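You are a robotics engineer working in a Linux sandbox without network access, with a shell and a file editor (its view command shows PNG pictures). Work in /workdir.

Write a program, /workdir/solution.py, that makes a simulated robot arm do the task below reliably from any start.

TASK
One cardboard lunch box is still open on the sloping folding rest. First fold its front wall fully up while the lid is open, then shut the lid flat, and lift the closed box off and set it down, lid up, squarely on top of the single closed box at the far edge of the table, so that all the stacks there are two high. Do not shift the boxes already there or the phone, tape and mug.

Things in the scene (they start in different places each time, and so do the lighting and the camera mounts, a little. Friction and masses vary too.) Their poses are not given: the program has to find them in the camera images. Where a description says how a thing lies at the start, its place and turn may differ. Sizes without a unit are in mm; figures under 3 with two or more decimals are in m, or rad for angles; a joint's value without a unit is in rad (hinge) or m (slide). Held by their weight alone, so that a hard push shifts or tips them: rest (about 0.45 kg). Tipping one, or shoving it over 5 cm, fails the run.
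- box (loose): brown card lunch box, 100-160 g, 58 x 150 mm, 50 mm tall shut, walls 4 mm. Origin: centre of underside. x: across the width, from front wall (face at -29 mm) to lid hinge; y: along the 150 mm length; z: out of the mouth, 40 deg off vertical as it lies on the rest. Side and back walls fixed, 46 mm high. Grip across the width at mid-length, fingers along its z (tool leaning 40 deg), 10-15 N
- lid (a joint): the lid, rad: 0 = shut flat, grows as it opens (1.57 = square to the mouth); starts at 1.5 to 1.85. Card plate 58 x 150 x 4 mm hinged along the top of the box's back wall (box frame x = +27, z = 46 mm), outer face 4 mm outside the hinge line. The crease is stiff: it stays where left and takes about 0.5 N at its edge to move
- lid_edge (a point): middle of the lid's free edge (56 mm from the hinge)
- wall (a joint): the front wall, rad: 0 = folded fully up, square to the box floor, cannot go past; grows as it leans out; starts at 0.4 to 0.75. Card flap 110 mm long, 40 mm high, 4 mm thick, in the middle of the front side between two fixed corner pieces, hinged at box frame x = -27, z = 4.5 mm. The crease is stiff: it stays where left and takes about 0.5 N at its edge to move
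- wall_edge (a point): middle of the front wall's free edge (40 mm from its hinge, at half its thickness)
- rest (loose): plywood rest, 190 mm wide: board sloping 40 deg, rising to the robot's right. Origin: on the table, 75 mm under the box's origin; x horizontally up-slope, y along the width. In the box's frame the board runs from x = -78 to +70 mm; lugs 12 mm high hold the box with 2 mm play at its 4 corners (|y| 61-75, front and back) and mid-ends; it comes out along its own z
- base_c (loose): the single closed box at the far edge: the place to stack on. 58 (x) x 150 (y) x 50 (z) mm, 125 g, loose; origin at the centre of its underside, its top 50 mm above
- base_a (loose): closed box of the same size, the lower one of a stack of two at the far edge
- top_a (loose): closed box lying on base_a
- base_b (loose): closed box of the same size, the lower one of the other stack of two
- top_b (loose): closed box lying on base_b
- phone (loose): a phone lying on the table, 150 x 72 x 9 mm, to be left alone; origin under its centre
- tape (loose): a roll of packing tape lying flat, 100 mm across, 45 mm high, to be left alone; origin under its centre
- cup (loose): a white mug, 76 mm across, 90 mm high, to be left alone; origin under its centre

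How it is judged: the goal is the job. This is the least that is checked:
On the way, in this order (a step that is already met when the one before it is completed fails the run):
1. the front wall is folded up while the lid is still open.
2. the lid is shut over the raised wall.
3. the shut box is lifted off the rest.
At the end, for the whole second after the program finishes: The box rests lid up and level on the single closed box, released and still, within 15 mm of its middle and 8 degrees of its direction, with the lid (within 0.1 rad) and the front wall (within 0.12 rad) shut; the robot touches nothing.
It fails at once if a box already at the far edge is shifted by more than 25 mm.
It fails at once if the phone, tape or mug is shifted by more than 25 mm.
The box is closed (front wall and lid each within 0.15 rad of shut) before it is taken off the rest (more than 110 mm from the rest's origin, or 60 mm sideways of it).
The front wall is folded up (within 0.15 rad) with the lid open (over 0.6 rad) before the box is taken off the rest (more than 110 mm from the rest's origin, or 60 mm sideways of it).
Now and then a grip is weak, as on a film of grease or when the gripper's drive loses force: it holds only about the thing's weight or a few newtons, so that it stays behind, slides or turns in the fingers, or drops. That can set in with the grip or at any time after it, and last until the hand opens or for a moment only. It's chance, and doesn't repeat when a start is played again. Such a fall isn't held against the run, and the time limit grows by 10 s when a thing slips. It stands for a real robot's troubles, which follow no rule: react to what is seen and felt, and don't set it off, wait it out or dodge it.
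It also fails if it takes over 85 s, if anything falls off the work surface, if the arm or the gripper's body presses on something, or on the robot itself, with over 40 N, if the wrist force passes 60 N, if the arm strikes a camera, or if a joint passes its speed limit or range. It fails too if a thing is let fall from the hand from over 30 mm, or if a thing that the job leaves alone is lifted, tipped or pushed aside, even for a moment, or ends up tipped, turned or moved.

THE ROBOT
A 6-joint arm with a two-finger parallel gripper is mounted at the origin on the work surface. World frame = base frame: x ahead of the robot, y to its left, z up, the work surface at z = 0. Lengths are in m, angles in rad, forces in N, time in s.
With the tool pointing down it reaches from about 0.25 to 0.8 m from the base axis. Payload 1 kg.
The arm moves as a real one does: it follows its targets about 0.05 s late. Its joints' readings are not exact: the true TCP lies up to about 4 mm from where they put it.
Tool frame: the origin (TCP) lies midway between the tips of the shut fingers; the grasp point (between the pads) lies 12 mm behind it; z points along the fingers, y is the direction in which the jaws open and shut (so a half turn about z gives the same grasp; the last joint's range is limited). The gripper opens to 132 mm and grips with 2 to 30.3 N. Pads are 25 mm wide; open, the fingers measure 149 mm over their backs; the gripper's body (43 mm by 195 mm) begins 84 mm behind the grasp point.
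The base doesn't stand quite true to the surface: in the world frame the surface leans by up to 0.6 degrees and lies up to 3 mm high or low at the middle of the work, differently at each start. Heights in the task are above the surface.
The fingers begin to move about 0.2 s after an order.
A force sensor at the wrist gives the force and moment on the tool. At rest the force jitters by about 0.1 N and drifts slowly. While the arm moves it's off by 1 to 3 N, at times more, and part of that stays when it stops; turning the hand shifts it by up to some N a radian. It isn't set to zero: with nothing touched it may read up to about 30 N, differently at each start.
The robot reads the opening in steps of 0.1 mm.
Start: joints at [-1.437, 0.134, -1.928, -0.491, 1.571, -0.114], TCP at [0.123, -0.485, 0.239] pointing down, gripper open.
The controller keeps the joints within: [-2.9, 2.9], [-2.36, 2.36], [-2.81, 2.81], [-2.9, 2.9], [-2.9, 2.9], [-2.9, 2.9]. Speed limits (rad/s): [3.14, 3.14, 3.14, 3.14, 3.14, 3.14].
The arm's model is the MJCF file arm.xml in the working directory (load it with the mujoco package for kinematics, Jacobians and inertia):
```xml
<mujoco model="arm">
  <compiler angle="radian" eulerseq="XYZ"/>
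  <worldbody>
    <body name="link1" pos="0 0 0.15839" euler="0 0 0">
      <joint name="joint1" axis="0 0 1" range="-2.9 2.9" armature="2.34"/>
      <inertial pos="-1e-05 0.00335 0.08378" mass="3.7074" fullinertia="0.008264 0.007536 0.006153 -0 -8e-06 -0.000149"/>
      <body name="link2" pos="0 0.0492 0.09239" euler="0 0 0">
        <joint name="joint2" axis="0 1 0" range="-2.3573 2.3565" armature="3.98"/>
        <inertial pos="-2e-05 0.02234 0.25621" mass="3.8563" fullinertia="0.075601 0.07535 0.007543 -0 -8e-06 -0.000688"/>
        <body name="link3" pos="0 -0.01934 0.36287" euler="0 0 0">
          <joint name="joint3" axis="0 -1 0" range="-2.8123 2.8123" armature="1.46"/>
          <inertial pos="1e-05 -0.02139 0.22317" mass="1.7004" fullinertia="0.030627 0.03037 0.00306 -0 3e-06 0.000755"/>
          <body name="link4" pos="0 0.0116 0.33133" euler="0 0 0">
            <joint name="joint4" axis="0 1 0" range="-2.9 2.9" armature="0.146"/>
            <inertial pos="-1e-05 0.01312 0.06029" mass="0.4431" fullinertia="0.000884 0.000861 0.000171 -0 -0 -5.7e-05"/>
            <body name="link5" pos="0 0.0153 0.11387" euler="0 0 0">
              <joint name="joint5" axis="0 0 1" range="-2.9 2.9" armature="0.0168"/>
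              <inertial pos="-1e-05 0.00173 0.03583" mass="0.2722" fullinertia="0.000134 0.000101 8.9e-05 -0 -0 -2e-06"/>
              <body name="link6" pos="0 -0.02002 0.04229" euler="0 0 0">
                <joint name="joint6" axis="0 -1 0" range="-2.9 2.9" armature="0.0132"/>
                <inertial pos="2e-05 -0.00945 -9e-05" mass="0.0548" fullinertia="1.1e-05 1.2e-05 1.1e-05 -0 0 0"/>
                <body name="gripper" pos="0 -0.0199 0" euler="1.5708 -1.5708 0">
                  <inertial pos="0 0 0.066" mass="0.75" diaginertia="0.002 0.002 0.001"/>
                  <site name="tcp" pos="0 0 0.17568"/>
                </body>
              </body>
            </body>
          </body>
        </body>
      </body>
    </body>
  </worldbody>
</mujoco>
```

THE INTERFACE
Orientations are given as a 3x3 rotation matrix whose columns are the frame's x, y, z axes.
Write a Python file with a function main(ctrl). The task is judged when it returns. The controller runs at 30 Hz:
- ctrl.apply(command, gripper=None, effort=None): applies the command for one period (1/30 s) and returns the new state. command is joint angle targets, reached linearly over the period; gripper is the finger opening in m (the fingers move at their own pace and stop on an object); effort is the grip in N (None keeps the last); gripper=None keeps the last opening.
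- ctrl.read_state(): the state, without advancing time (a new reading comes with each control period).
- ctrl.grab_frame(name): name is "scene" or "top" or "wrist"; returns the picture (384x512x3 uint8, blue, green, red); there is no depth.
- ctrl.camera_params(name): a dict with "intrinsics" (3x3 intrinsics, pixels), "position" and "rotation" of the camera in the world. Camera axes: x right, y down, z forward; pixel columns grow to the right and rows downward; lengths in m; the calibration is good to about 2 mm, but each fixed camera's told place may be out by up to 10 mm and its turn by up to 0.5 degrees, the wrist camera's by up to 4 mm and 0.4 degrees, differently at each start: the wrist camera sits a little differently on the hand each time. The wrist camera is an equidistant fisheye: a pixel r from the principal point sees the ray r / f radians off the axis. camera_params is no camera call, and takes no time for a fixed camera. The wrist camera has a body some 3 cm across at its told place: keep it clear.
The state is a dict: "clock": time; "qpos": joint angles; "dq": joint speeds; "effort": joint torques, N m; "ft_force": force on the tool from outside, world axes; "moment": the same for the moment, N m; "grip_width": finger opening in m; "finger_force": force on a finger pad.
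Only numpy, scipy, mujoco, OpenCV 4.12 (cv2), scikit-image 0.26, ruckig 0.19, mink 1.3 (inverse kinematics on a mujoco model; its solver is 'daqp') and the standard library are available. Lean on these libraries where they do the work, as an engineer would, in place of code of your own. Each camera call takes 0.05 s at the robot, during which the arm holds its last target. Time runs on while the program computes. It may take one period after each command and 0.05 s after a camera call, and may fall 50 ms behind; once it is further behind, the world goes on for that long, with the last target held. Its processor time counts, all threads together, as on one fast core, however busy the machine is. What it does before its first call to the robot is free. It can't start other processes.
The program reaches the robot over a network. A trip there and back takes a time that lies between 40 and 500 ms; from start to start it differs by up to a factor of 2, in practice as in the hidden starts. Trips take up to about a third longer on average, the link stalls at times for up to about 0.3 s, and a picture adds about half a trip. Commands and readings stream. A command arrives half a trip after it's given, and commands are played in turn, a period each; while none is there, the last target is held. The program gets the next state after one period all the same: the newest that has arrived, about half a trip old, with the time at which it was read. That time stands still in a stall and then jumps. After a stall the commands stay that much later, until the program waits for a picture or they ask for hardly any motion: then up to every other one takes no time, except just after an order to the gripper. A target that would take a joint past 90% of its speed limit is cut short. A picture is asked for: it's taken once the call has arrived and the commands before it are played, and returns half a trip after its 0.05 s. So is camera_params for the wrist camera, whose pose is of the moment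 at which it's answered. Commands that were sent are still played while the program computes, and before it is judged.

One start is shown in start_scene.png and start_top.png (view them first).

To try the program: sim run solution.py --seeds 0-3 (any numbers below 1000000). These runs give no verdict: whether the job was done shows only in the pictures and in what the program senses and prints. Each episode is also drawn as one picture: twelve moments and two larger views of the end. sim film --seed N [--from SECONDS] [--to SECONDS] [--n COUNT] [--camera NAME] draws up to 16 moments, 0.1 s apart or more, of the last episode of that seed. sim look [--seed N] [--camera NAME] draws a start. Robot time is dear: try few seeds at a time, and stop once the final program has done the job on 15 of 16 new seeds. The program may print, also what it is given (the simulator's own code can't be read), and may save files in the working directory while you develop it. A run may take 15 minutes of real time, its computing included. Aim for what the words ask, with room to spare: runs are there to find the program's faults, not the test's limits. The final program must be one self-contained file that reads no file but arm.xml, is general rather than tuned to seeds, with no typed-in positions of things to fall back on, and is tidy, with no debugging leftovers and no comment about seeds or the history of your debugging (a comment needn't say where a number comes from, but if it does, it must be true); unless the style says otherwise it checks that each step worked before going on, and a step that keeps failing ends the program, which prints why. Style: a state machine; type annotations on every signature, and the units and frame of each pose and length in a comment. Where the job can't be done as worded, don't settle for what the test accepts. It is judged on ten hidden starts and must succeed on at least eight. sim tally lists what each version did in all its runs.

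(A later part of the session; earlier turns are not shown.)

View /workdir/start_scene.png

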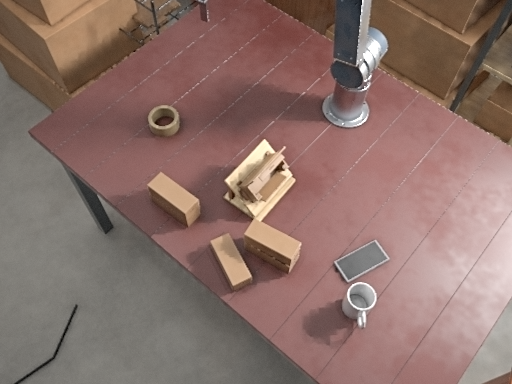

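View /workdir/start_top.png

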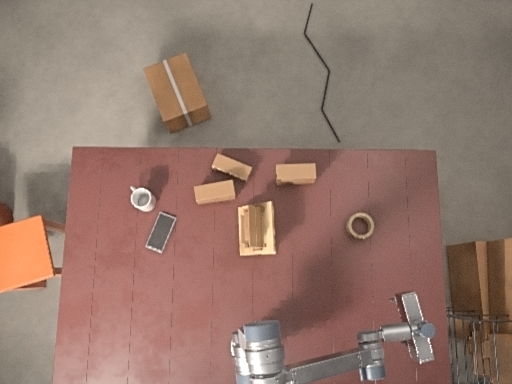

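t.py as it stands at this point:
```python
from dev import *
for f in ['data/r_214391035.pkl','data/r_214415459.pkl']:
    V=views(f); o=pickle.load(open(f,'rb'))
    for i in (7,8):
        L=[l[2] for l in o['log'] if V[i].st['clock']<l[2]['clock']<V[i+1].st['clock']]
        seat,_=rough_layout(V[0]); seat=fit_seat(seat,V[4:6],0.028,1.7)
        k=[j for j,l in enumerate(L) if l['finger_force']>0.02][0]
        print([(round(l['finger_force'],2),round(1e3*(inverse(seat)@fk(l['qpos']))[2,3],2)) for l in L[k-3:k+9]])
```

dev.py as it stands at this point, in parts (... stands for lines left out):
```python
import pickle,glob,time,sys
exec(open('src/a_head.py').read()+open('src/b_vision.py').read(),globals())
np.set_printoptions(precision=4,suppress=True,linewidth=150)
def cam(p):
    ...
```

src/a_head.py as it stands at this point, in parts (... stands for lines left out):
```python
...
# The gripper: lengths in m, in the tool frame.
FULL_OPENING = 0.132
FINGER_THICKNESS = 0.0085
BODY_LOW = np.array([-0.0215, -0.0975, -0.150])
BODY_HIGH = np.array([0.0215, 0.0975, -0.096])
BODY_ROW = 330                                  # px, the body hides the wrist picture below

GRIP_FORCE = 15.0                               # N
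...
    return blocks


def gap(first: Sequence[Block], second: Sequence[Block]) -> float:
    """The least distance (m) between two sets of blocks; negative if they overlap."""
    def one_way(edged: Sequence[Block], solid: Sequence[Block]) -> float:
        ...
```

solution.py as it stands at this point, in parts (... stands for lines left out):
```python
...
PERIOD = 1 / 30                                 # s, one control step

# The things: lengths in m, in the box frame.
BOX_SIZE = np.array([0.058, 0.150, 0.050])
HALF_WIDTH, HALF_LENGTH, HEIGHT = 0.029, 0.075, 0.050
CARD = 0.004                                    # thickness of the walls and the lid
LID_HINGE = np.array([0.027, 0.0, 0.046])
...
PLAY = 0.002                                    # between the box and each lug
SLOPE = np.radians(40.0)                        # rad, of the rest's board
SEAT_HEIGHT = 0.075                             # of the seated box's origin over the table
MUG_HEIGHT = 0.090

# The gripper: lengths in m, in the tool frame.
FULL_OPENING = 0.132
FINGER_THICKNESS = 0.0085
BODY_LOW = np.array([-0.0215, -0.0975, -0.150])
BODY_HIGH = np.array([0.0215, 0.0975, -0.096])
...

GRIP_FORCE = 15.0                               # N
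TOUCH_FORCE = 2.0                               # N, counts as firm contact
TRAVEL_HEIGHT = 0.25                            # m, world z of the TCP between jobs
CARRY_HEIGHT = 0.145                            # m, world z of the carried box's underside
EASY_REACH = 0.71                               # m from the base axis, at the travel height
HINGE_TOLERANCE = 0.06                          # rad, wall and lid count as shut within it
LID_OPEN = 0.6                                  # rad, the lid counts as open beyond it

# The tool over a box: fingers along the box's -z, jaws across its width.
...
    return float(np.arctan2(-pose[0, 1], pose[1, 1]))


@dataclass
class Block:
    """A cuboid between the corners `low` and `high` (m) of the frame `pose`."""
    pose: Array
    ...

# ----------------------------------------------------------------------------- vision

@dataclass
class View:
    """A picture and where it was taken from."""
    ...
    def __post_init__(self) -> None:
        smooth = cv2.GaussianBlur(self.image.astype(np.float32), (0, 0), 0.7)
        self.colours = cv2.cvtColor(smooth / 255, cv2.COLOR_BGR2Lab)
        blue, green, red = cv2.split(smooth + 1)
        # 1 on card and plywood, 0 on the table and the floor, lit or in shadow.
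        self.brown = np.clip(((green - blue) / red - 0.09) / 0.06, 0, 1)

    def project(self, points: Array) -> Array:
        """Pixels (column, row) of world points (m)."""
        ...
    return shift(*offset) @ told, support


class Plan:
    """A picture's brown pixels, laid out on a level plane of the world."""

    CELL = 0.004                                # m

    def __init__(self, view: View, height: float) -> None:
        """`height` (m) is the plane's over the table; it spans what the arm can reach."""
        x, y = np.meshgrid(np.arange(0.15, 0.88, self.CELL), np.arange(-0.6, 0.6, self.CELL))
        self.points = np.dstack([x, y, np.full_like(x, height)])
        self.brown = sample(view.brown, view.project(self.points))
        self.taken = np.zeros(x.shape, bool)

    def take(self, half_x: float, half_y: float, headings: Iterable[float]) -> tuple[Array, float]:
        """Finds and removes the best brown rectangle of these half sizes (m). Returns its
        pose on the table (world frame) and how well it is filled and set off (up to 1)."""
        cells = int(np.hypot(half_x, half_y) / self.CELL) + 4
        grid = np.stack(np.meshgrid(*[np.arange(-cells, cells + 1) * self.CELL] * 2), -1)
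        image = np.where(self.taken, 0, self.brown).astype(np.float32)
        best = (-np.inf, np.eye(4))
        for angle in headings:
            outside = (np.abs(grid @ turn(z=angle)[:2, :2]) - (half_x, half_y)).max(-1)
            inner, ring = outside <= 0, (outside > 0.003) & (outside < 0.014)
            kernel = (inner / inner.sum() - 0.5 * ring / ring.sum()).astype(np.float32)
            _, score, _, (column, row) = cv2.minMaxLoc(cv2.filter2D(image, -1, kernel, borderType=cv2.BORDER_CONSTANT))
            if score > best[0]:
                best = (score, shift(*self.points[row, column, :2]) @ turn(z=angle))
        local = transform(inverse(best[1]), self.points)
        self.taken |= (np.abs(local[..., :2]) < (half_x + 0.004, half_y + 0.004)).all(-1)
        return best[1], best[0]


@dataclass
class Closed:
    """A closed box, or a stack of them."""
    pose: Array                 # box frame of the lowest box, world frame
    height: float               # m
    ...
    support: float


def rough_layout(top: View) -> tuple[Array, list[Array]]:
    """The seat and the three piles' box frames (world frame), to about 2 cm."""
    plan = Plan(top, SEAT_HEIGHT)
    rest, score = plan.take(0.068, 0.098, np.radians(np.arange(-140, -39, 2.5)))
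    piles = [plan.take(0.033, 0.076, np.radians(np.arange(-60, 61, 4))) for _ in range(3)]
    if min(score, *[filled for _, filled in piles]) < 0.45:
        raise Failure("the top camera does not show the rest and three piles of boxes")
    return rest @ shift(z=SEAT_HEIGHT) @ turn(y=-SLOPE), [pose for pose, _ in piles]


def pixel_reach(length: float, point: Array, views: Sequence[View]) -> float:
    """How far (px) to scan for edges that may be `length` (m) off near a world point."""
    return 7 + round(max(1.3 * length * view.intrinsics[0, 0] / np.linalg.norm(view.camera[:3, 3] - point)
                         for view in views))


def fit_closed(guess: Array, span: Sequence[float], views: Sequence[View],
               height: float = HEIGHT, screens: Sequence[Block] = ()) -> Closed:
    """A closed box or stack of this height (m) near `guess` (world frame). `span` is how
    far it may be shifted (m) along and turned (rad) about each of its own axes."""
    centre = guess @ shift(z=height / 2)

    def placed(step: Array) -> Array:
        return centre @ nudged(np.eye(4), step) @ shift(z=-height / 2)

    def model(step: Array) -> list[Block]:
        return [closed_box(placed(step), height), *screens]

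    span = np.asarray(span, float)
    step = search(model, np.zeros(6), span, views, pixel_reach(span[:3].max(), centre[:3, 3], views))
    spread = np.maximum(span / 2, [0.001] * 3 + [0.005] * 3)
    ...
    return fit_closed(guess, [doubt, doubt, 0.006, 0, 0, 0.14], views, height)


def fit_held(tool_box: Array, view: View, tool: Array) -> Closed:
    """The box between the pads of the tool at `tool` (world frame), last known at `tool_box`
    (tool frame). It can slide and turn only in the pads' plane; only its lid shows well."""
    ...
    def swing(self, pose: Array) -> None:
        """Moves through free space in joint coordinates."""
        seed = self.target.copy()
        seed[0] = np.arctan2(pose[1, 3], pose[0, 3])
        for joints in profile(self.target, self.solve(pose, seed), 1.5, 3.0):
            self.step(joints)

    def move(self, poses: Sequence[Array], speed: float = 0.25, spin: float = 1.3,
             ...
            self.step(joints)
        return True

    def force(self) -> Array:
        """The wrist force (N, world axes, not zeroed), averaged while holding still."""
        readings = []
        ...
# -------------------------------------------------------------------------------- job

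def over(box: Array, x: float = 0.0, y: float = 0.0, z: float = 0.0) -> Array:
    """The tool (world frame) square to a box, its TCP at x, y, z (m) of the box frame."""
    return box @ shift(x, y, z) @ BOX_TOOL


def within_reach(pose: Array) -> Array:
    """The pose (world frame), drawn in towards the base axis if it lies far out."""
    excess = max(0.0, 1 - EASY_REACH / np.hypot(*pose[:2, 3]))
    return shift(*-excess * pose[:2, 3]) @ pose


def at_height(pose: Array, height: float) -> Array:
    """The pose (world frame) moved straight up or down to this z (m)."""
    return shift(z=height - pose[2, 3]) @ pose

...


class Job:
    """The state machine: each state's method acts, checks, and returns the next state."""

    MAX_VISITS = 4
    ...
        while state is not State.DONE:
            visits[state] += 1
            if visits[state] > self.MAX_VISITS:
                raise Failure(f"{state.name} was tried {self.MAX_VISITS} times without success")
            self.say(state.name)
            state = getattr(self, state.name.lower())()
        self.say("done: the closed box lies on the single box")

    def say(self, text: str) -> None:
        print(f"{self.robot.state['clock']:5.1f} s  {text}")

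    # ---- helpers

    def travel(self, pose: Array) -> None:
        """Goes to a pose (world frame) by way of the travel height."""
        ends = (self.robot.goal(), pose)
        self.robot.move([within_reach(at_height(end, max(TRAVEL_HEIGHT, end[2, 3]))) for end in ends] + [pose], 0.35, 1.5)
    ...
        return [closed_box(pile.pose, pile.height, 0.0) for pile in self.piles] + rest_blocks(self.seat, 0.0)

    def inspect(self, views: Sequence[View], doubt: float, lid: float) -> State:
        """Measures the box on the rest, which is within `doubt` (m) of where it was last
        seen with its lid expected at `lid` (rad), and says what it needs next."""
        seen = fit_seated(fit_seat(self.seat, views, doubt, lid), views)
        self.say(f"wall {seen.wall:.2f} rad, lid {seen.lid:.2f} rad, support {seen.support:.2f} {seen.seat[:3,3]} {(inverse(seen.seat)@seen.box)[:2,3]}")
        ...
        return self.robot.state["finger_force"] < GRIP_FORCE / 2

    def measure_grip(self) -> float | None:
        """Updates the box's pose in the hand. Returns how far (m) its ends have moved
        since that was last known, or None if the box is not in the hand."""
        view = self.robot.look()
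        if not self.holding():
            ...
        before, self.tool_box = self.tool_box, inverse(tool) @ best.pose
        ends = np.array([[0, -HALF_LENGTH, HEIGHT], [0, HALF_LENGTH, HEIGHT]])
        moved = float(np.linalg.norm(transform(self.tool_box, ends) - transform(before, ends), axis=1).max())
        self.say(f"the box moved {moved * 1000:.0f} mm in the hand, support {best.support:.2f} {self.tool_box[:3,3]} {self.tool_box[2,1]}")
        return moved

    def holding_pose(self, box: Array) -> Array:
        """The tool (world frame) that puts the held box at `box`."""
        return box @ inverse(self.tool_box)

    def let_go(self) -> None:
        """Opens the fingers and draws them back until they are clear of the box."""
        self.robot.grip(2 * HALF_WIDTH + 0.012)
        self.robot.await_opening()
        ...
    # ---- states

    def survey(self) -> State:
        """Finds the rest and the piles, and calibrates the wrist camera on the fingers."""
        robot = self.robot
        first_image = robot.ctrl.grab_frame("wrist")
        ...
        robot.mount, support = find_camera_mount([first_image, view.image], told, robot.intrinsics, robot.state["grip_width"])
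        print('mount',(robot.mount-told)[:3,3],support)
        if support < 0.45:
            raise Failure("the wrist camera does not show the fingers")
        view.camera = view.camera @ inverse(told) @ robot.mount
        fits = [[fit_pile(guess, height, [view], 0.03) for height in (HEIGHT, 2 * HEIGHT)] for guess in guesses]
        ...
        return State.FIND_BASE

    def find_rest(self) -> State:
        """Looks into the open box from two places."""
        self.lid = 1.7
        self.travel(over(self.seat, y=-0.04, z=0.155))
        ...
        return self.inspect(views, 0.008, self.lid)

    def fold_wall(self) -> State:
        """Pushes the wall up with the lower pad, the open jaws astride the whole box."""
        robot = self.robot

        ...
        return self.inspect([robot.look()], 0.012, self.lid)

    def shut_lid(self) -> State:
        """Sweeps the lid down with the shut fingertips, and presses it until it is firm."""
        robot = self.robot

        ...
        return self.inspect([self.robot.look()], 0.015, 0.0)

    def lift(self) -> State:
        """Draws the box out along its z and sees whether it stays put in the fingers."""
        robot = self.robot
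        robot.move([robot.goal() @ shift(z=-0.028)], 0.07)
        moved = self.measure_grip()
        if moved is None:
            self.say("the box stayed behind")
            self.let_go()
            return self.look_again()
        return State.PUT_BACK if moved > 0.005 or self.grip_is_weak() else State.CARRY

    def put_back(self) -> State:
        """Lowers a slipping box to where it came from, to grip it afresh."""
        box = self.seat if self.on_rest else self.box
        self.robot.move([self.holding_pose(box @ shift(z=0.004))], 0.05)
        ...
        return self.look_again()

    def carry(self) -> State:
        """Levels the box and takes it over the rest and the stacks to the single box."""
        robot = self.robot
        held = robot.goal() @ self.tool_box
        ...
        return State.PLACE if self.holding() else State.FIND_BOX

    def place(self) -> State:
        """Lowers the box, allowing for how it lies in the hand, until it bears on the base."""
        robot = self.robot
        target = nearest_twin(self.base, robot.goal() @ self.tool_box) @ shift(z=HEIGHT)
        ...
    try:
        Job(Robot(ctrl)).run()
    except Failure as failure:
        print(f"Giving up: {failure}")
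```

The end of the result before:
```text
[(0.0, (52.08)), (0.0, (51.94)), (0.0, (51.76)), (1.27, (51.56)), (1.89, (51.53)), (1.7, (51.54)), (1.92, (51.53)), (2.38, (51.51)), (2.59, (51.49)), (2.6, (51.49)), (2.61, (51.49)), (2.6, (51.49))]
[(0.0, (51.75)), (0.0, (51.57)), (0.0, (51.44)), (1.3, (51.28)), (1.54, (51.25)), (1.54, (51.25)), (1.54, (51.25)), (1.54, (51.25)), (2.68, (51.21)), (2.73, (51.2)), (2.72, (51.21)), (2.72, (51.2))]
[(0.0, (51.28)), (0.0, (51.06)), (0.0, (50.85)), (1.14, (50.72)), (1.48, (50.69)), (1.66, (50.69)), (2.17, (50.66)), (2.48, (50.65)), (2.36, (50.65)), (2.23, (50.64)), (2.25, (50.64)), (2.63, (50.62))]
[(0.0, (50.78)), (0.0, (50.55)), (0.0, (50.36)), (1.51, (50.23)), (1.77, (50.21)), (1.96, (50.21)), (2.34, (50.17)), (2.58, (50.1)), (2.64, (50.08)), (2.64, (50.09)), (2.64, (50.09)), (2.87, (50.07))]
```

```bash
cd /workdir; python - <<'E'
s=open('src/a_head.py').read()
s=s.replace('''BODY_LOW = np.array([-0.0215, -0.0975, -0.150])
BODY_HIGH = np.array([0.0215, 0.0975, -0.096])
''','')
s=s.replace('''def gap(first''','''def body_blocks(tool: Array, opening: float) -> list[Block]:
    """The gripper's body and the carriages of its fingers, `opening` (m) apart."""
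    span = opening / 2 + 0.030
    return [Block(tool, (-0.0215, -0.0975, -0.170), (0.0215, 0.0975, -0.096)),
            Block(tool, (-0.018, -span, -0.096), (0.018, span, -0.086))]


def gap(first''')
open('src/a_head.py','w').write(s)
E
cat > t.py <<'E'
from dev import *
for f in sorted(glob.glob('data/r_21*')):
    V=views(f); o=pickle.load(open(f,'rb'))
    seat,g=rough_layout(V[0]); fits=[[fit_pile(x,h,[V[2]],.03) for h in (.05,.1)] for x in g]; fits.sort(key=lambda p:p[1].support-p[0].support)
    P=[closed_box(p.pose,p.height) for p in (fits[0][0],fits[1][1],fits[2][1])]
    seat=fit_seat(seat,V[4:6],.03,1.7)
    G=[(gap(body_blocks(fk(l[2]['qpos']),l[2]['grip_width']),P),gap(finger_blocks(fk(l[2]['qpos']),l[2]['grip_width']),P[1:]+rest_blocks(seat)),l[2]['clock']) for l in o['log'][::8]]
    G=np.array(G); print(f,seat[:2,3],round(heading(seat)+1.57,2),G[G[:,0].argmin()][[0,2]],G[G[:,1].argmin()][1:], [round(gap([P[0]],[b]),3) for b in P[1:]+rest_blocks(seat)[:1]])
E
python t.py
```

```text
data/r_214077786.pkl [ 0.4723 -0.0875] -0.36 [ 0.094  21.3583] [ 0.0234 24.1917] [0.33, 0.135, 0.256]
data/r_214286282.pkl [0.4209 0.0152] -0.35 [ 0.0514 33.0833] [ 0.0166 24.725 ] [0.148, 0.044, 0.066]
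data/r_214293504.pkl [0.5553 0.132 ] 0.2 [ 0.0965 43.2833] [ 0.016 35.5  ] [0.091, 0.032, 0.078]
data/r_214300522.pkl [ 0.4317 -0.0876] -0.25 [ 0.1091 35.8167] [ 0.0032 45.4333] [0.038, 0.073, 0.047]
data/r_214302723.pkl [ 0.4724 -0.0876] -0.36 [ 0.0896 43.6667] [ 0.0019 45.2583] [0.135, 0.332, 0.256]
data/r_214388908.pkl [0.4839 0.1637] -0.17 [ 0.0498 34.225 ] [ 0.0171 25.1333] [0.135, 0.04, 0.173]
data/r_214388936.pkl [0.469  0.0407] -0.39 [ 0.1007 33.1167] [ 0.0164 25.0333] [0.236, 0.036, 0.127]
data/r_214390135.pkl [0.4698 0.1217] -0.16 [ 0.0775 24.2333] [ 0.0168 25.3167] [0.126, 0.308, 0.277]
data/r_214391035.pkl [ 0.5436 -0.0734] -0.38 [ 0.0127 10.2667] [-0.0011 22.0167] [0.305, 0.013, 0.176]
data/r_214413177.pkl [ 0.5172 -0.1269] -0.22 [ 0.065  20.1667] [ 0.0162 24.4667] [0.092, 0.296, 0.227]
data/r_214414248.pkl [ 0.5294 -0.182 ] -0.57 [ 0.0663 24.05  ] [ 0.0164 25.15  ] [0.074, 0.132, 0.142]
data/r_214414730.pkl [ 0.5053 -0.0199] -0.42 [ 0.0895 19.375 ] [ 0.0166 23.8583] [0.341, 0.146, 0.178]
data/r_214415459.pkl [0.4154 0.0832] -0.02 [ 0.0972 21.9083] [ 0.0228 11.7167] [0.098, 0.098, 0.146]
```

```bash
cd /workdir; python - <<'E'
s=open('src/b_vision.py').read()
s=s.replace('''        blue, green, red = cv2.split(smooth + 1)
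        # 1 on card and plywood, 0 on the table and the floor, lit or in shadow.
        self.brown = np.clip(((green - blue) / red - 0.09) / 0.06, 0, 1)
''','''        self.channels = cv2.split(smooth + 1)

    def brown(self) -> Array:
        """1 on card and plywood, 0 on the table and the floor, lit or in shadow."""
        blue, green, red = self.channels
        return np.clip(((green - blue) / red - 0.09) / 0.06, 0, 1)

    def card(self) -> Array:
        """1 on card only: plywood is yellower."""
        blue, green, red = self.channels
        return self.brown() * np.clip((0.62 - (green - blue) / np.maximum(red - blue, 1)) / 0.06, 0, 1)

    def white(self) -> Array:
        """1 on what is bright and colourless."""
        blue, _, red = self.channels
        return np.clip((blue - 130) / 60, 0, 1) * (np.abs(red - blue) < 0.15 * red)
''')
a=s.index("class Plan:"); b=s.index("@dataclass\nclass Closed")
s=s[:a]+'''class Plan:
    """A map of a picture's pixels, laid out on a level plane of the world."""

    CELL = 0.004                                # m

    def __init__(self, view: View, pixels: Array, height: float) -> None:
        """`height` (m) is the plane's over the table; it spans what the arm can reach."""
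        x, y = np.meshgrid(np.arange(0.2, 0.88, self.CELL), np.arange(-0.6, 0.6, self.CELL))
        self.points = np.dstack([x, y, np.full_like(x, height)])
        self.values = sample(pixels.astype(np.float32), view.project(self.points))

    def inside(self, pose: Array, half_x: float, half_y: float) -> Array:
        """The cells in a rectangle of these half sizes (m) about a level pose (world frame)."""
        return (np.abs(transform(inverse(pose), self.points)[..., :2]) < (half_x, half_y)).all(-1)

    def take(self, half_x: float, half_y: float, headings: Iterable[float]) -> tuple[Array, float]:
        """Finds and removes the best rectangle of these half sizes (m). Returns its pose
        on the table (world frame) and how well it is filled and set off (up to 1)."""
        cells = int(np.hypot(half_x, half_y) / self.CELL) + 4
        grid = np.stack(np.meshgrid(*[np.arange(-cells, cells + 1) * self.CELL] * 2), -1)
        best_pose, best_score = np.eye(4), -np.inf
        for angle in headings:
            outside = (np.abs(grid @ turn(z=angle)[:2, :2]) - (half_x, half_y)).max(-1)
            inner, ring = outside <= 0, (outside > 0.003) & (outside < 0.014)
            kernel = (inner / inner.sum() - 0.5 * ring / ring.sum()).astype(np.float32)
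            scores = cv2.filter2D(self.values, -1, kernel, borderType=cv2.BORDER_CONSTANT)
            _, score, _, (column, row) = cv2.minMaxLoc(scores)
            if score > best_score:
                best_pose, best_score = shift(*self.points[row, column, :2]) @ turn(z=angle), score
        self.values[self.inside(best_pose, half_x + 0.004, half_y + 0.004)] = 0
        return best_pose, best_score


'''+s[b:]
a=s.index("def rough_layout"); b=s.index("def pixel_reach")
s=s[:a]+'''def rough_layout(top: View) -> tuple[Array, list[Array]]:
    """The seat and the three piles' box frames (world frame), to about 2 cm."""
    plan = Plan(top, top.brown(), SEAT_HEIGHT)
    rest, score = plan.take(0.068, 0.098, np.radians(np.arange(-140, -39, 2.5)))
    piles = [plan.take(0.033, 0.076, np.radians(np.arange(-60, 61, 4))) for _ in range(3)]
    if min(score, *[filled for _, filled in piles]) < 0.45:
        raise Failure("the top camera does not show the rest and three piles of boxes")
    return rest @ shift(z=SEAT_HEIGHT) @ turn(y=-SLOPE), [pose for pose, _ in piles]


def find_mug(top: View) -> Block:
    """A block (world frame) around the mug and its handle, with room for the camera's error."""
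    pose, _ = Plan(top, top.white(), MUG_HEIGHT).take(0.034, 0.034, [0.0])
    return Block(pose, (-0.07, -0.07, 0.0), (0.07, 0.07, MUG_HEIGHT), 0.0)


def spot_new_box(before: View, after: View) -> Array | None:
    """Where on the table (world frame, to about 2 cm) the top camera now shows a box that
    it did not show before, if anywhere. On the rest any box counts as new."""
    plan = Plan(after, after.card(), HEIGHT)
    known = cv2.dilate(Plan(before, before.brown(), HEIGHT).values, np.ones((3, 3)))
    seat, _ = rough_layout(before)
    known[plan.inside(seat @ turn(y=SLOPE), 0.085, 0.11)] = 0
    plan.values *= 1 - known
    pose, score = plan.take(0.029, 0.072, np.radians(np.arange(-90, 90, 5)))
    return pose if score > 0.25 else None


'''+s[b:]
s=s.replace('''def fit_held(''','''def fit_fallen(spot: Array, views: Sequence[View], things: Sequence[Block]) -> Closed | None:
    """The closed box lying any way up near a level pose `spot` (world frame), on or against
    the known `things`. Its z axis is the one nearer to upwards; None if it is not there."""
    tilts = [(0.0, 0.0), (0.0, np.pi / 2), *[(0.0, side * roll) for roll in (0.7, 0.35, 1.15) for side in (1, -1)],
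             *[(side * pitch, roll) for pitch in (0.3, 0.65) for side in (1, -1) for roll in (0.0, np.pi / 2)]]
    best = None
    for raised, (pitch, roll) in itertools.product((0.0, 0.05, 0.025, 0.075, 0.1), tilts):
        tilt = turn(x=pitch) @ turn(y=roll)
        centre = np.abs(tilt[2, :3]) @ (HALF_WIDTH, HALF_LENGTH, HEIGHT / 2) + raised
        found = fit_closed(spot @ shift(z=centre) @ tilt @ shift(z=-HEIGHT / 2),
                           [0.028, 0.028, 0.02, 0.2, 0.22, 0.2], views, screens=things)
        if found.support > (best.support if best else 0.6) and abs(gap([closed_box(found.pose)], things)) < 0.006:
            best = found
            if best.support > 0.8:
                break
    if best is not None and best.pose[2, 2] < 0:
        best.pose = best.pose @ shift(z=HEIGHT) @ turn(y=np.pi)
    return best


def fit_held(''')
s=s.replace("    lid = inverse(tool_box @ shift(z=HEIGHT))\n","")
open('src/b_vision.py','w').write(s)

s=open('src/a_head.py').read()
s=s.replace("BOX_SIZE = np.array([0.058, 0.150, 0.050])\n","")
a=s.index("def gap(")
s=s[:a]+'''def gap(parts: Sequence[Block], things: Sequence[Block]) -> float:
    """The least distance (m) from the parts to the things or the table (world frame);
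    negative if they overlap."""
    def outline(blocks: Sequence[Block]) -> Array:
        return np.vstack([transform(block.pose, block.edge_points(0.004)[0]) for block in blocks])

    own, other = outline(parts), outline(things)
    return float(min(own[:, 2].min(), *[block.distance(own).min() for block in things],
                     *[block.distance(other).min() for block in parts]))

'''
s=s.replace('''HINGE_TOLERANCE = 0.06                          # rad, wall and lid count as shut within it
''','''CLEARANCE = 0.005                               # m, kept between the hand and other things
HINGE_TOLERANCE = 0.06                          # rad, wall and lid count as shut within it
LID_SEEN_SHUT = 0.11                            # rad, as the lid's angle shows poorly from above
''')
open('src/a_head.py','w').write(s)

s=open('src/c_arm.py').read()
s=s.replace('''    def force(self)''','''    def approach(self, poses: Sequence[Array], speed: float) -> bool:
        """Like `move`, but halts and returns False if the tool runs into something."""
        free = self.force()
        return self.move(poses, speed, stop=lambda: bool(np.linalg.norm(self.state["ft_force"] - free) > BUMP_FORCE))

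    def force(self)''')
open('src/c_arm.py','w').write(s)
s=open('src/a_head.py').read()
s=s.replace("TRAVEL_HEIGHT =","BUMP_FORCE = 8.0                                # N, counts as a collision while moving\nTRAVEL_HEIGHT =")
open('src/a_head.py','w').write(s)
E
cat > src/d_job.py <<'E'

# -------------------------------------------------------------------------------- job

def over(box: Array, x: float = 0.0, y: float = 0.0, z: float = 0.0) -> Array:
    """The tool (world frame) square to a box, its TCP at x, y, z (m) of the box frame."""
    return box @ shift(x, y, z) @ BOX_TOOL


def within_reach(pose: Array) -> Array:
    """The pose (world frame), drawn in towards the base axis if it lies far out."""
    excess = max(0.0, 1 - EASY_REACH / np.hypot(*pose[:2, 3]))
    return shift(*-excess * pose[:2, 3]) @ pose


def at_height(pose: Array, height: float) -> Array:
    """The pose (world frame) moved straight up or down to this z (m)."""
    return shift(z=height - pose[2, 3]) @ pose


def facing_out(box: Array, like: Array) -> Array:
    """A closed box's pose or its half turn about its z (world frame): the one more like
    `like`, unless the last joint lacks the range for it."""
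    def cost(pose: Array) -> float:
        outward = turn(z=np.arctan2(pose[1, 3], pose[0, 3]) - np.pi / 2)
        return angle_between(pose, like) + np.pi * (angle_between(pose, outward) > 2.4)

    return min((box, box @ turn(z=np.pi)), key=cost)


class State(Enum):
    SURVEY = auto()
    FIND_BASE = auto()
    FIND_REST = auto()
    FOLD_WALL = auto()
    SHUT_LID = auto()
    GRASP = auto()
    LIFT = auto()
    PUT_BACK = auto()
    CARRY = auto()
    PLACE = auto()
    CHECK_STACK = auto()
    FIND_BOX = auto()
    DONE = auto()


class Job:
    """The state machine: each state's method acts, checks, and returns the next state."""

    MAX_VISITS = 4

    def __init__(self, robot: Robot) -> None:
        self.robot = robot
        self.home = robot.goal()        # tool, world frame: out of the top camera's way
        self.first_top = robot.fixed_view("top")
        self.mug = find_mug(self.first_top)
        self.piles: list[Closed] = []   # the single box first
        self.seat = np.eye(4)           # world frame
        self.box = np.eye(4)            # the lunch box when last seen lying, world frame
        self.tool_box = np.eye(4)       # the lunch box while held, tool frame
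        self.wall, self.lid = 0.0, np.pi / 2    # rad, as last seen
        self.on_rest = True
        self.has_fallen = False

    def run(self) -> None:
        visits = dict.fromkeys(State, 0)
        state = State.SURVEY
        while state is not State.DONE:
            visits[state] += 1
            if visits[state] > self.MAX_VISITS:
                raise Failure(f"{state.name} was tried {self.MAX_VISITS} times without success")
            self.say(state.name)
            state = getattr(self, state.name.lower())()
        self.say("done: the closed box lies on the single box")

    # ---- helpers

    def say(self, text: str) -> None:
        print(f"{self.robot.state['clock']:5.1f} s  {text}")

    def things(self) -> list[Block]:
        """What stands on the table besides the lunch box, world frame."""
        piles = [closed_box(pile.pose, pile.height, 0.0) for pile in self.piles]
        return [*piles, *rest_blocks(self.seat, 0.0)]

    def roomy(self, options: Iterable[tuple[Array, float]]) -> tuple[Array, float]:
        """The first tool pose (world frame) and opening (m) at which the hand keeps clear
        of the things and the mug; failing that, the one with the most room."""
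        things = [*self.things(), self.mug]
        best_room, best = -np.inf, None
        for pose, opening in options:
            room = gap(body_blocks(pose, opening) + finger_blocks(pose, opening), things)
            if room > best_room:
                best_room, best = room, (pose, opening)
            if room > CLEARANCE:
                break
        if best_room < -0.003:
            raise Failure("there is no room for the hand at the box")
        return best

    def travel(self, pose: Array) -> None:
        """Goes to a pose (world frame) by way of the travel height."""
        high = [within_reach(at_height(end, max(TRAVEL_HEIGHT, end[2, 3]))) for end in (self.robot.goal(), pose)]
        self.robot.move([*high, pose], 0.35, 1.5)

    def inspect(self, views: Sequence[View], doubt: float, lid: float) -> State:
        """Measures the box on the rest, which is within `doubt` (m) of where it was last
        seen and has its lid at about `lid` (rad), and says what it needs next."""
        seen = fit_seated(fit_seat(self.seat, views, doubt, lid), views)
        if seen.support < 0.65:
            self.say("the box is not seen where it should be")
            return State.FIND_BOX if self.lid < LID_SEEN_SHUT else State.FIND_REST
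        self.seat, self.box, self.wall, self.lid = seen.seat, seen.box, seen.wall, seen.lid
        self.say(f"lid at {self.lid:.2f} rad" + (f", wall at {self.wall:.2f} rad" if self.lid > LID_OPEN else ""))
        print('   ',seen.support,seen.seat[:3,3]) #DBG
        if self.wall > HINGE_TOLERANCE:
            return State.FOLD_WALL
        return State.SHUT_LID if self.lid > LID_SEEN_SHUT else State.GRASP

    def look_at_shut_box(self) -> State:
        """Backs away from the box that should lie shut where it was, and measures it."""
        if not self.on_rest:
            return State.FIND_BOX
        self.robot.grip(GRASP_OPENING)
        self.robot.move([over(self.seat, -0.02, -0.005, 0.115)])
        self.robot.await_opening()
        return self.inspect([self.robot.look()], 0.015, 0.0)

    def holding(self) -> bool:
        return self.robot.state["grip_width"] > 0.04

    def grip_is_weak(self) -> bool:
        return self.robot.state["finger_force"] < GRIP_FORCE / 2

    def measure_grip(self) -> float | None:
        """Updates the box's pose in the hand. Returns how far (m) its ends have moved
        since that was last known, or None if the box is not in the hand."""
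        view = self.robot.look()
        if not self.holding():
            return None
        tool = self.robot.tool()
        seen = fit_held(self.tool_box, view, tool)
        print('   held',seen.support,(inverse(tool) @ seen.pose)[:3,3],(inverse(tool) @ seen.pose)[2,1]) #DBG
        if seen.support < 0.5:
            self.say("the box is felt in the hand but not seen well")
            return 0.0
        before, self.tool_box = self.tool_box, inverse(tool) @ seen.pose
        ends = np.array([[0, -HALF_LENGTH, HEIGHT], [0, HALF_LENGTH, HEIGHT]])
        return float(np.linalg.norm(transform(self.tool_box, ends) - transform(before, ends), axis=1).max())

    def holding_pose(self, box: Array) -> Array:
        """The tool (world frame) that puts the held box at `box`."""
        return box @ inverse(self.tool_box)

    def target(self, like: Array) -> Array:
        """The box frame on top of the single box, turned most like `like` (world frame)."""
        return facing_out(self.piles[0].pose, like) @ shift(z=HEIGHT)

    def let_go(self) -> None:
        """Opens the fingers and draws them back until they are clear of the box."""
        robot = self.robot
        _, opening = self.roomy((robot.goal(), opening) for opening in (GRASP_OPENING, 0.072, 0.066))
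        robot.grip(opening)
        robot.await_opening()
        robot.move([robot.goal() @ shift(z=-0.05)], 0.12)

    # ---- states

    def survey(self) -> State:
        """Finds the rest and the piles, and calibrates the wrist camera on the fingers."""
        robot = self.robot
        first_image = robot.look().image
        self.seat, guesses = rough_layout(self.first_top)
        places = np.array([guess[:2, 3] for guess in guesses])
        x, y = (places.min(0) + places.max(0)) / 2
        robot.swing(over(shift(x - 0.06, y, 0.30) @ turn(y=-0.15) @ turn(z=-np.pi / 2)))
        view = robot.look()
        robot.mount, support = find_camera_mount([first_image, view.image], robot.mount, robot.intrinsics,
                                                 robot.state["grip_width"])
        if support < 0.45:
            raise Failure("the wrist camera does not show the fingers")
        view.camera = robot.tool() @ robot.mount
        fits = [[fit_pile(guess, height, [view], 0.03) for height in (HEIGHT, 2 * HEIGHT)] for guess in guesses]
        fits.sort(key=lambda pair: pair[1].support - pair[0].support)
        print([[round(p.support,2) for p in f] for f in fits],self.mug.pose[:2,3]) #DBG
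        self.piles = [fits[0][0], fits[1][1], fits[2][1]]
        return State.FIND_BASE

    def find_base(self) -> State:
        """Confirms and measures the single box, with the tool turned as for placing."""
        guess = at_height(facing_out(self.piles[0].pose, self.seat), 0.0)
        self.robot.move([within_reach(over(guess, y=-0.03, z=0.21))], 0.35, 1.5)
        view = self.robot.look()
        single, double = (fit_pile(guess, height, [view], 0.025) for height in (HEIGHT, 2 * HEIGHT))
        if single.support > max(double.support, 0.6):
            self.piles[0] = single
            return State.FIND_REST
        self.piles = [*self.piles[1:], double]
        return State.FIND_BASE

    def find_rest(self) -> State:
        """Looks into the open box from two places."""
        self.robot.grip(FULL_OPENING)
        self.travel(over(self.seat, 0.01, -0.04, 0.16))
        views = [self.robot.look()]
        self.seat = fit_seat(self.seat, views, 0.03, LID_AT_START)
        self.robot.move([over(self.seat, -0.025, -0.035, 0.135)])
        views.append(self.robot.look())
        return self.inspect(views, 0.008, LID_AT_START)

    def fold_wall(self) -> State:
        """Pushes the wall up with the lower pad, the open jaws astride the whole box."""
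        robot = self.robot

        def pad_at(angle: float, ahead: float, overlap: float) -> Array:
            """The tool (world frame) with its pad `ahead` (m) of the top edge of the wall at
            `angle` (rad), and its fingertip `overlap` (m) below that edge."""
            x, _, z = transform(shift(*WALL_HINGE) @ turn(y=-angle), np.array([-CARD / 2, 0, 0.040]))
            return over(self.box, x + ahead + FULL_OPENING / 2, 0, z - overlap)

        middle = pad_at(self.wall, -0.006, 0.010)
        start, _ = self.roomy((middle @ shift(x=along), FULL_OPENING) for along in (0, -0.02, 0.02, -0.04, 0.04))
        aside = inverse(middle) @ start
        robot.grip(FULL_OPENING)
        robot.move([pad_at(self.wall, -0.006, -0.085) @ aside])
        robot.await_opening()
        if robot.approach([start], 0.15):
            # The pad rises a little faster than the edge, so that its friction helps to lift
            # it; pushed straight, it would jam on the edge and shove the rest.
            arc = [pad_at(self.wall * left, 0.0, 0.008 + 0.001 * left) for left in np.linspace(0.9, 0, 6)]
            robot.move([pose @ aside for pose in (*arc, pad_at(0, 1.5 * PLAY, 0.008))], 0.02)
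            robot.settle()
            robot.move([pad_at(0, -0.008, 0.008) @ aside], 0.06)
        robot.move([robot.goal() @ shift(z=-0.085), over(self.box, -0.02, -0.035, 0.135)], 0.2)
        return self.inspect([robot.look()], 0.012, self.lid)

    def shut_lid(self) -> State:
        """Sweeps the lid down with the shut fingertips, and presses it until it is firm."""
        robot = self.robot

        def tips_at(angle: float) -> Array:
            """The tool (world frame) with its tips on the outside of the lid at `angle` (rad).
            They slide towards the hinge as it shuts, which holds the box down."""
            radius = 0.043 + 0.003 * angle
            x, _, z = transform(shift(*LID_HINGE) @ turn(y=angle), np.array([-radius, 0, CARD]))
            return over(self.box, x + FINGER_THICKNESS, 0, z)

        behind = 0.056 * max(0.0, self.lid + 0.18 - np.pi / 2)
        start = tips_at(min(self.lid + 0.25, np.pi / 2)) @ shift(y=behind)
        robot.grip(0.0)
        robot.move([start @ shift(z=-0.032)])
        robot.await_opening()
        robot.move([start], 0.1)
        robot.move([tips_at(angle) for angle in np.linspace(np.clip(self.lid, 0.09, np.pi / 2), 0.08, 12)], 0.04)
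        firm = robot.touch(-self.box[:3, 2], 0.009)
        felt = ((inverse(self.box) @ robot.tool())[2, 3] - HEIGHT) / 0.043      # rad
        self.say(f"the lid is firm at {felt:.2f} rad" if firm else "the lid is not felt to be firm")
        robot.move([robot.goal() @ shift(z=-0.015)], 0.1)
        following = self.look_at_shut_box()
        return State.SHUT_LID if following is State.GRASP and not (firm and felt < HINGE_TOLERANCE) else following

    def grasp(self) -> State:
        """Grips the box across its width, as deep as there is room for."""
        robot = self.robot
        # On the rest the box lies against the lower lugs and can give way only upwards.
        box = self.box @ shift(x=PLAY) if self.on_rest else self.box
        pose, opening = self.roomy((over(box, 0, along, tip), opening) for along, opening, tip in itertools.product(
            (0.0, -0.02, 0.02, -0.04, 0.04), (GRASP_OPENING, 0.070), (0.016, 0.023, 0.030)))
        print('   grasp',opening,(inverse(box)@pose)[:3,3]) #DBG
        robot.grip(opening)
        robot.move([pose @ shift(z=-0.09 if self.has_fallen else -0.055)])
        robot.await_opening()
        if robot.approach([pose], 0.12):
            robot.settle()
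            robot.grip(0.0, GRIP_FORCE)
            robot.wait(lambda: not self.grip_is_weak(), 1.5)
            self.tool_box = inverse(pose) @ box
            held = self.measure_grip() is not None
            width = robot.state["grip_width"]
            self.say(f"gripped {width * 1000:.1f} mm with {robot.state['finger_force']:.1f} N")
            # The full width and no more shows that the front wall is home.
            if held and abs(width - 2 * HALF_WIDTH) < 0.003 and not self.grip_is_weak():
                return State.LIFT
        self.let_go()
        return self.look_at_shut_box()

    def lift(self) -> State:
        """Draws the box out along its z and sees whether it stays put in the fingers."""
        self.robot.move([self.robot.goal() @ shift(z=-0.028)], 0.07)
        moved = self.measure_grip()
        if moved is None:
            self.say("the box stayed behind")
            self.robot.move([self.robot.goal() @ shift(z=-0.03)], 0.12)
            return self.look_at_shut_box()
        if moved > 0.006 or self.grip_is_weak():
            self.say(f"the grip is weak: the box moved {moved * 1000:.0f} mm in it")
            return State.PUT_BACK
        return State.CARRY

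    def put_back(self) -> State:
        """Lowers a slipping box to where it came from, to grip it afresh."""
        box = self.box @ shift(x=PLAY) if self.on_rest else self.box
        if self.robot.approach([self.holding_pose(box @ shift(z=0.003))], 0.04):
            self.robot.touch(-box[:3, 2], 0.005)
        self.let_go()
        return self.look_at_shut_box()

    def carry(self) -> State:
        """Levels the box and takes it over the rest and the stacks to the single box."""
        robot = self.robot
        held = robot.goal() @ self.tool_box
        target = self.target(held)
        self.on_rest = False
        if np.linalg.norm(held[:2, 3] - target[:2, 3]) > 0.03:
            level = shift(*held[:2, 3], CARRY_HEIGHT) @ turn(z=heading(held))
            path = [self.holding_pose(pose) for pose in (level, at_height(target, CARRY_HEIGHT))]
            robot.move(path, 0.22, 1.2, stop=lambda: not self.holding())
        return State.PLACE if self.holding() else State.FIND_BOX

    def place(self) -> State:
        """Lowers the box, allowing for how it lies in the hand, until it bears on the base."""
        robot = self.robot
        target = self.target(robot.goal() @ self.tool_box)
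        robot.move([self.holding_pose(target @ shift(z=0.025))], 0.15, stop=lambda: not self.holding())
        moved = self.measure_grip()
        if moved is None:
            return State.FIND_BOX
        if moved > 0.006:
            self.say(f"the box moved {moved * 1000:.0f} mm in the hand")
        if robot.approach([self.holding_pose(target @ shift(z=height)) for height in (0.012, 0.004)], 0.06):
            if not robot.touch(-target[:3, 2], 0.012):
                self.say("the box is not felt to land")
        self.let_go()
        return State.CHECK_STACK

    def check_stack(self) -> State:
        """Measures the box on the base; a fall may have loosened its lid, so presses that."""
        robot = self.robot
        target = self.target(robot.goal() @ BOX_TOOL)
        robot.move([within_reach(over(target, -0.02, -0.03, 0.15))])
        seen = fit_pile(target, HEIGHT, [robot.look()], 0.025)
        error = inverse(target) @ seen.pose
        if seen.support < 0.7 or abs(error[2, 3]) > 0.008:
            self.say("the box is not seen on the base")
            return State.FIND_BOX
        off, turned = np.hypot(*error[:2, 3]), abs(heading(error))
        self.say(f"the box is {off * 1000:.1f} mm and {np.degrees(turned):.1f} degrees off the base")
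        print('   ',seen.support,error[:3,3]) #DBG
        self.box = seen.pose
        if off > 0.007 or turned > np.radians(4):
            return State.GRASP
        if self.has_fallen:
            robot.grip(0.0)
            robot.await_opening()
            robot.move([over(self.box, z=HEIGHT + 0.02), over(self.box, z=HEIGHT + 0.005)], 0.1)
            robot.touch(-self.box[:3, 2], 0.010)
            robot.move([over(self.box, z=HEIGHT + 0.05)], 0.1)
        return State.DONE

    def find_box(self) -> State:
        """Finds a box that has left the hand, first with the top camera, then from close by."""
        robot = self.robot
        self.on_rest, self.has_fallen = False, True
        lost_at = robot.goal()[:2, 3]
        robot.move([within_reach(at_height(robot.goal(), TRAVEL_HEIGHT + 0.03))])
        robot.grip(FULL_OPENING)
        robot.swing(self.home)
        spot = spot_new_box(self.first_top, robot.fixed_view("top"))
        if spot is None:        # it shows against everything but another box
            spot = min((pile.pose for pile in self.piles), key=lambda pose: np.linalg.norm(pose[:2, 3] - lost_at))
        spot = facing_out(spot, turn(z=-np.pi / 2))
        robot.swing(within_reach(over(spot, -0.05, -0.03, TRAVEL_HEIGHT)))
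        views = [robot.look()]
        robot.move([within_reach(over(spot, 0.05, 0.0, TRAVEL_HEIGHT - 0.02))])
        views.append(robot.look())
        found = fit_fallen(spot, views, self.things())
        print('   spot',spot[:2,3],heading(spot),found) #DBG
        if found is None:
            raise Failure("the box has left the hand and cannot be found")
        if found.pose[2, 2] < np.cos(1.0):
            raise Failure("the box has fallen on its side, and this program cannot right it")
        self.box = facing_out(found.pose, spot)
        return State.GRASP


def main(ctrl: Any) -> None:
    try:
        Job(Robot(ctrl)).run()
    except Failure as failure:
        print(f"Giving up: {failure}")
E
python - <<'E'
s=open('/workdir/src/a_head.py').read()
s=s.replace("FINGER_THICKNESS =","GRASP_OPENING = 0.082                           # on the way to and from the box\nFINGER_THICKNESS =")
s=s.replace("MUG_HEIGHT = 0.090","LID_AT_START = 1.68                             # rad, the middle of the range it starts in\nMUG_HEIGHT = 0.090")
open('/workdir/src/a_head.py','w').write(s)
s=open('/workdir/src/c_arm.py').read()
s=s.replace('''        seed[0] = np.arctan2(pose[1, 3], pose[0, 3])
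''','''        seed[0] = np.arctan2(pose[1, 3], pose[0, 3])
        seed[5] = 0.0
''')
open('/workdir/src/c_arm.py','w').write(s)
E
cat > mk.sh <<'E'
cat src/a_head.py src/b_vision.py src/c_arm.py src/d_job.py > full.py; grep -v '#DBG' full.py > solution.py; cat full.py wrap.py > logged.py
E
cat > inj.sh <<'E'
# usage: inj.sh delay duration opening -> drop.py : fingers forced open `delay` s after the first grip
cat logged.py > drop.py; cat >> drop.py <<F
_ap=_Rec.apply; _t=[None]
def _apply(s,q,gripper=None,effort=None):
    if _t[0] is None and s.log and s.log[-1][2]['finger_force']>10: _t[0]=len(s.log); s.delay=float(np.random.default_rng().uniform($1)); print('INJECT',s.delay)
    if _t[0] is not None and 0<=(len(s.log)-_t[0])/30-s.delay<$2 and gripper==0: gripper=$3
    return _ap(s,q,gripper,effort)
_Rec.apply=_apply
F
E
sh mk.sh; sh inj.sh 2.0,3.8 0.4 0.064; sim run drop.py --seeds 6-9 | grep -v -E "SURVEY|FIND_BASE|FIND_REST|drawn|printed"
```

```text
seed 6: ran (44.03 s, 7.33 s of it while the program computed)
  peaks (forces smoothed over 0.04 s; joint_speed as a share of its limit): {'wrist_N': 7.82, 'joint_speed': 0.64}
    [[0.7, 0.42], [0.55, 0.77], [0.53, 0.85]] [0.62 0.46]
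      8.0 s  lid at 1.81 rad, wall at 0.43 rad
        0.7908752883145889 [ 0.5435 -0.0734  0.0747]
      8.0 s  FOLD_WALL
     14.2 s  lid at 1.81 rad, wall at -0.01 rad
        0.8285920519036607 [ 0.5441 -0.0728  0.0756]
     14.2 s  SHUT_LID
     20.4 s  the lid is firm at 0.01 rad
     22.2 s  lid at 0.07 rad
        0.8323946304909595 [ 0.5425 -0.0745  0.0741]
     22.2 s  GRASP
       grasp 0.082 [-0.    0.    0.03]
    INJECT 3.7821017230969547
       held 0.7744962805165694 [0.0011 0.0004 0.0282] 0.0023289855119693103
     25.0 s  gripped 57.9 mm with 15.0 N
     25.0 s  LIFT
       held 0.8189958814316645 [0.0014 0.0004 0.0272] 0.0032876707766959193
     26.4 s  CARRY
     28.9 s  PLACE
     30.2 s  FIND_BOX
       spot [0.712 0.256] -2.705260340591211 Closed(pose=array([[-0.0354,  0.4393,  0.8977,  0.6969],
           [ 0.066 , -0.8952,  0.4407,  0.2535],
           [ 0.9972,  0.0748,  0.0027,  0.0328],
           [ 0.    ,  0.    ,  0.    ,  1.    ]]), height=0.05, support=0.7612596610043612)
    Giving up: the box has fallen on its side, and this program cannot right it
    data/r_214660893.pkl
seed 7: ran (47.58 s, 7.08 s of it while the program computed)
  peaks (forces smoothed over 0.04 s; joint_speed as a share of its limit): {'wrist_N': 22.72, 'joint_speed': 0.49}
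    [[0.8, 0.51], [0.55, 0.71], [0.57, 0.75]] [0.792 0.376]
      8.6 s  lid at 1.81 rad, wall at 0.57 rad
        0.8207650492429386 [0.4836 0.1638 0.0761]
      8.6 s  FOLD_WALL
     15.4 s  lid at 1.81 rad, wall at -0.01 rad
        0.8333026619193653 [0.4837 0.1639 0.0761]
     15.4 s  SHUT_LID
     21.3 s  the lid is firm at 0.00 rad
     23.0 s  lid at 0.04 rad
        0.8301925352086191 [0.4835 0.1628 0.0755]
     23.0 s  GRASP
       grasp 0.082 [-0.     0.     0.016]
    INJECT 2.5314301656393474
       held 0.7787196714253652 [-0.0006  0.0002  0.0141] 0.009664815454270387
     25.8 s  gripped 57.8 mm with 15.0 N
     25.8 s  LIFT
       held 0.8044577573559114 [-0.0005  0.0002  0.0144] 0.005352080758638491
     27.3 s  CARRY
     29.9 s  PLACE
       held 0.5292468873712306 [-0.0085  0.0004  0.0162] -0.3286295276980763
     31.3 s  the box moved 36 mm in the hand
     33.4 s  CHECK_STACK
     34.7 s  the box is not seen on the base
     34.7 s  FIND_BOX
       spot [ 0.724 -0.008] -2.879793265790644 None
    Giving up: the box has left the hand and cannot be found
    data/r_214664258.pkl
seed 8: ran (44.58 s, 7.45 s of it while the program computed)
  peaks (forces smoothed over 0.04 s; joint_speed as a share of its limit): {'wrist_N': 6.76, 'joint_speed': 0.65}
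    [[0.82, 0.57], [0.45, 0.59], [0.54, 0.78]] [0.648 0.464]
      9.2 s  lid at 1.74 rad, wall at 0.82 rad
        0.8204647067778845 [0.4155 0.0834 0.0741]
      9.2 s  FOLD_WALL
     16.3 s  lid at 1.75 rad, wall at -0.01 rad
        0.8302099977574581 [0.4155 0.0833 0.0743]
     16.3 s  SHUT_LID
     22.0 s  the lid is firm at 0.02 rad
     23.7 s  lid at 0.08 rad
        0.8371141864436453 [0.4149 0.0817 0.0735]
     23.7 s  GRASP
       grasp 0.082 [0.    0.    0.016]
    INJECT 3.0145028725071756
       held 0.7958036861989809 [-0.0016  0.0004  0.0141] 0.015995970124393532
     26.7 s  gripped 57.8 mm with 15.0 N
     26.7 s  LIFT
       held 0.8148066592605218 [-0.0016  0.0004  0.0139] 0.014851828523430645
     28.1 s  CARRY
     30.4 s  PLACE
     31.1 s  FIND_BOX
       spot [0.612 0.064] -0.08726646259971647 Closed(pose=array([[-0.0001,  0.1622, -0.9868,  0.6356],
           [-0.0096,  0.9867,  0.1622,  0.0724],
           [ 1.    ,  0.0094,  0.0014,  0.0275],
           [ 0.    ,  0.    ,  0.    ,  1.    ]]), height=0.05, support=0.790617077381212)
    Giving up: the box has fallen on its side, and this program cannot right it
    data/r_214661713.pkl
seed 9: ran (56.23 s, 2.27 s of it while the program computed)
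  peaks (forces smoothed over 0.04 s; joint_speed as a share of its limit): {'wrist_N': 7.36, 'joint_speed': 0.64}
    [[0.72, 0.49], [0.61, 0.86], [0.48, 0.72]] [0.644 0.412]
      8.3 s  lid at 1.71 rad, wall at 0.70 rad
        0.7781425277419175 [ 0.5168 -0.1279  0.0728]
      8.3 s  FOLD_WALL
     15.0 s  lid at 1.71 rad, wall at -0.00 rad
        0.8058825505000574 [ 0.517  -0.1269  0.0739]
     15.0 s  SHUT_LID
     20.8 s  the lid is firm at 0.00 rad
     22.5 s  lid at 0.08 rad
        0.7574982544431439 [ 0.5161 -0.1278  0.0734]
     22.5 s  GRASP
       grasp 0.082 [0.    0.    0.016]
    INJECT 3.010599785292458
       held 0.6938046271150763 [0.0007 0.0002 0.0143] -0.002223930642555985
     25.3 s  gripped 57.8 mm with 15.0 N
     25.3 s  LIFT
       held 0.7064943225546316 [0.0012 0.0002 0.0145] -0.011535048909540983
     26.7 s  CARRY
     29.4 s  FIND_BOX
       spot [0.56  0.092] -2.530727415391778 Closed(pose=array([[-0.8281,  0.5599, -0.0286,  0.5571],
           [-0.5588, -0.8284, -0.0384,  0.0988],
           [-0.0452, -0.0158,  0.9989, -0.0023],
           [ 0.    ,  0.    ,  0.    ,  1.    ]]), height=0.05, support=0.8199057877063751)
     36.3 s  GRASP
       grasp 0.082 [0.    0.    0.016]
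       held 0.8346796526263157 [-0.0008 -0.0004  0.0163] -0.01859379286370843
     40.1 s  gripped 58.8 mm with 14.8 N
     40.1 s  LIFT
       held 0.8063394790515304 [-0.0007 -0.0004  0.0165] -0.021225741248202513
     41.4 s  CARRY
     43.0 s  PLACE
       held 0.6568545647421662 [ 0.0006 -0.0004  0.0167] -0.024552971533380184
     48.4 s  CHECK_STACK
     49.6 s  the box is 0.9 mm and 0.1 degrees off the base
        0.8257137960698231 [ 0.0006 -0.0006 -0.0005]
     54.9 s  done: the closed box lies on the single box
    data/r_214666760.pkl
4 run
```

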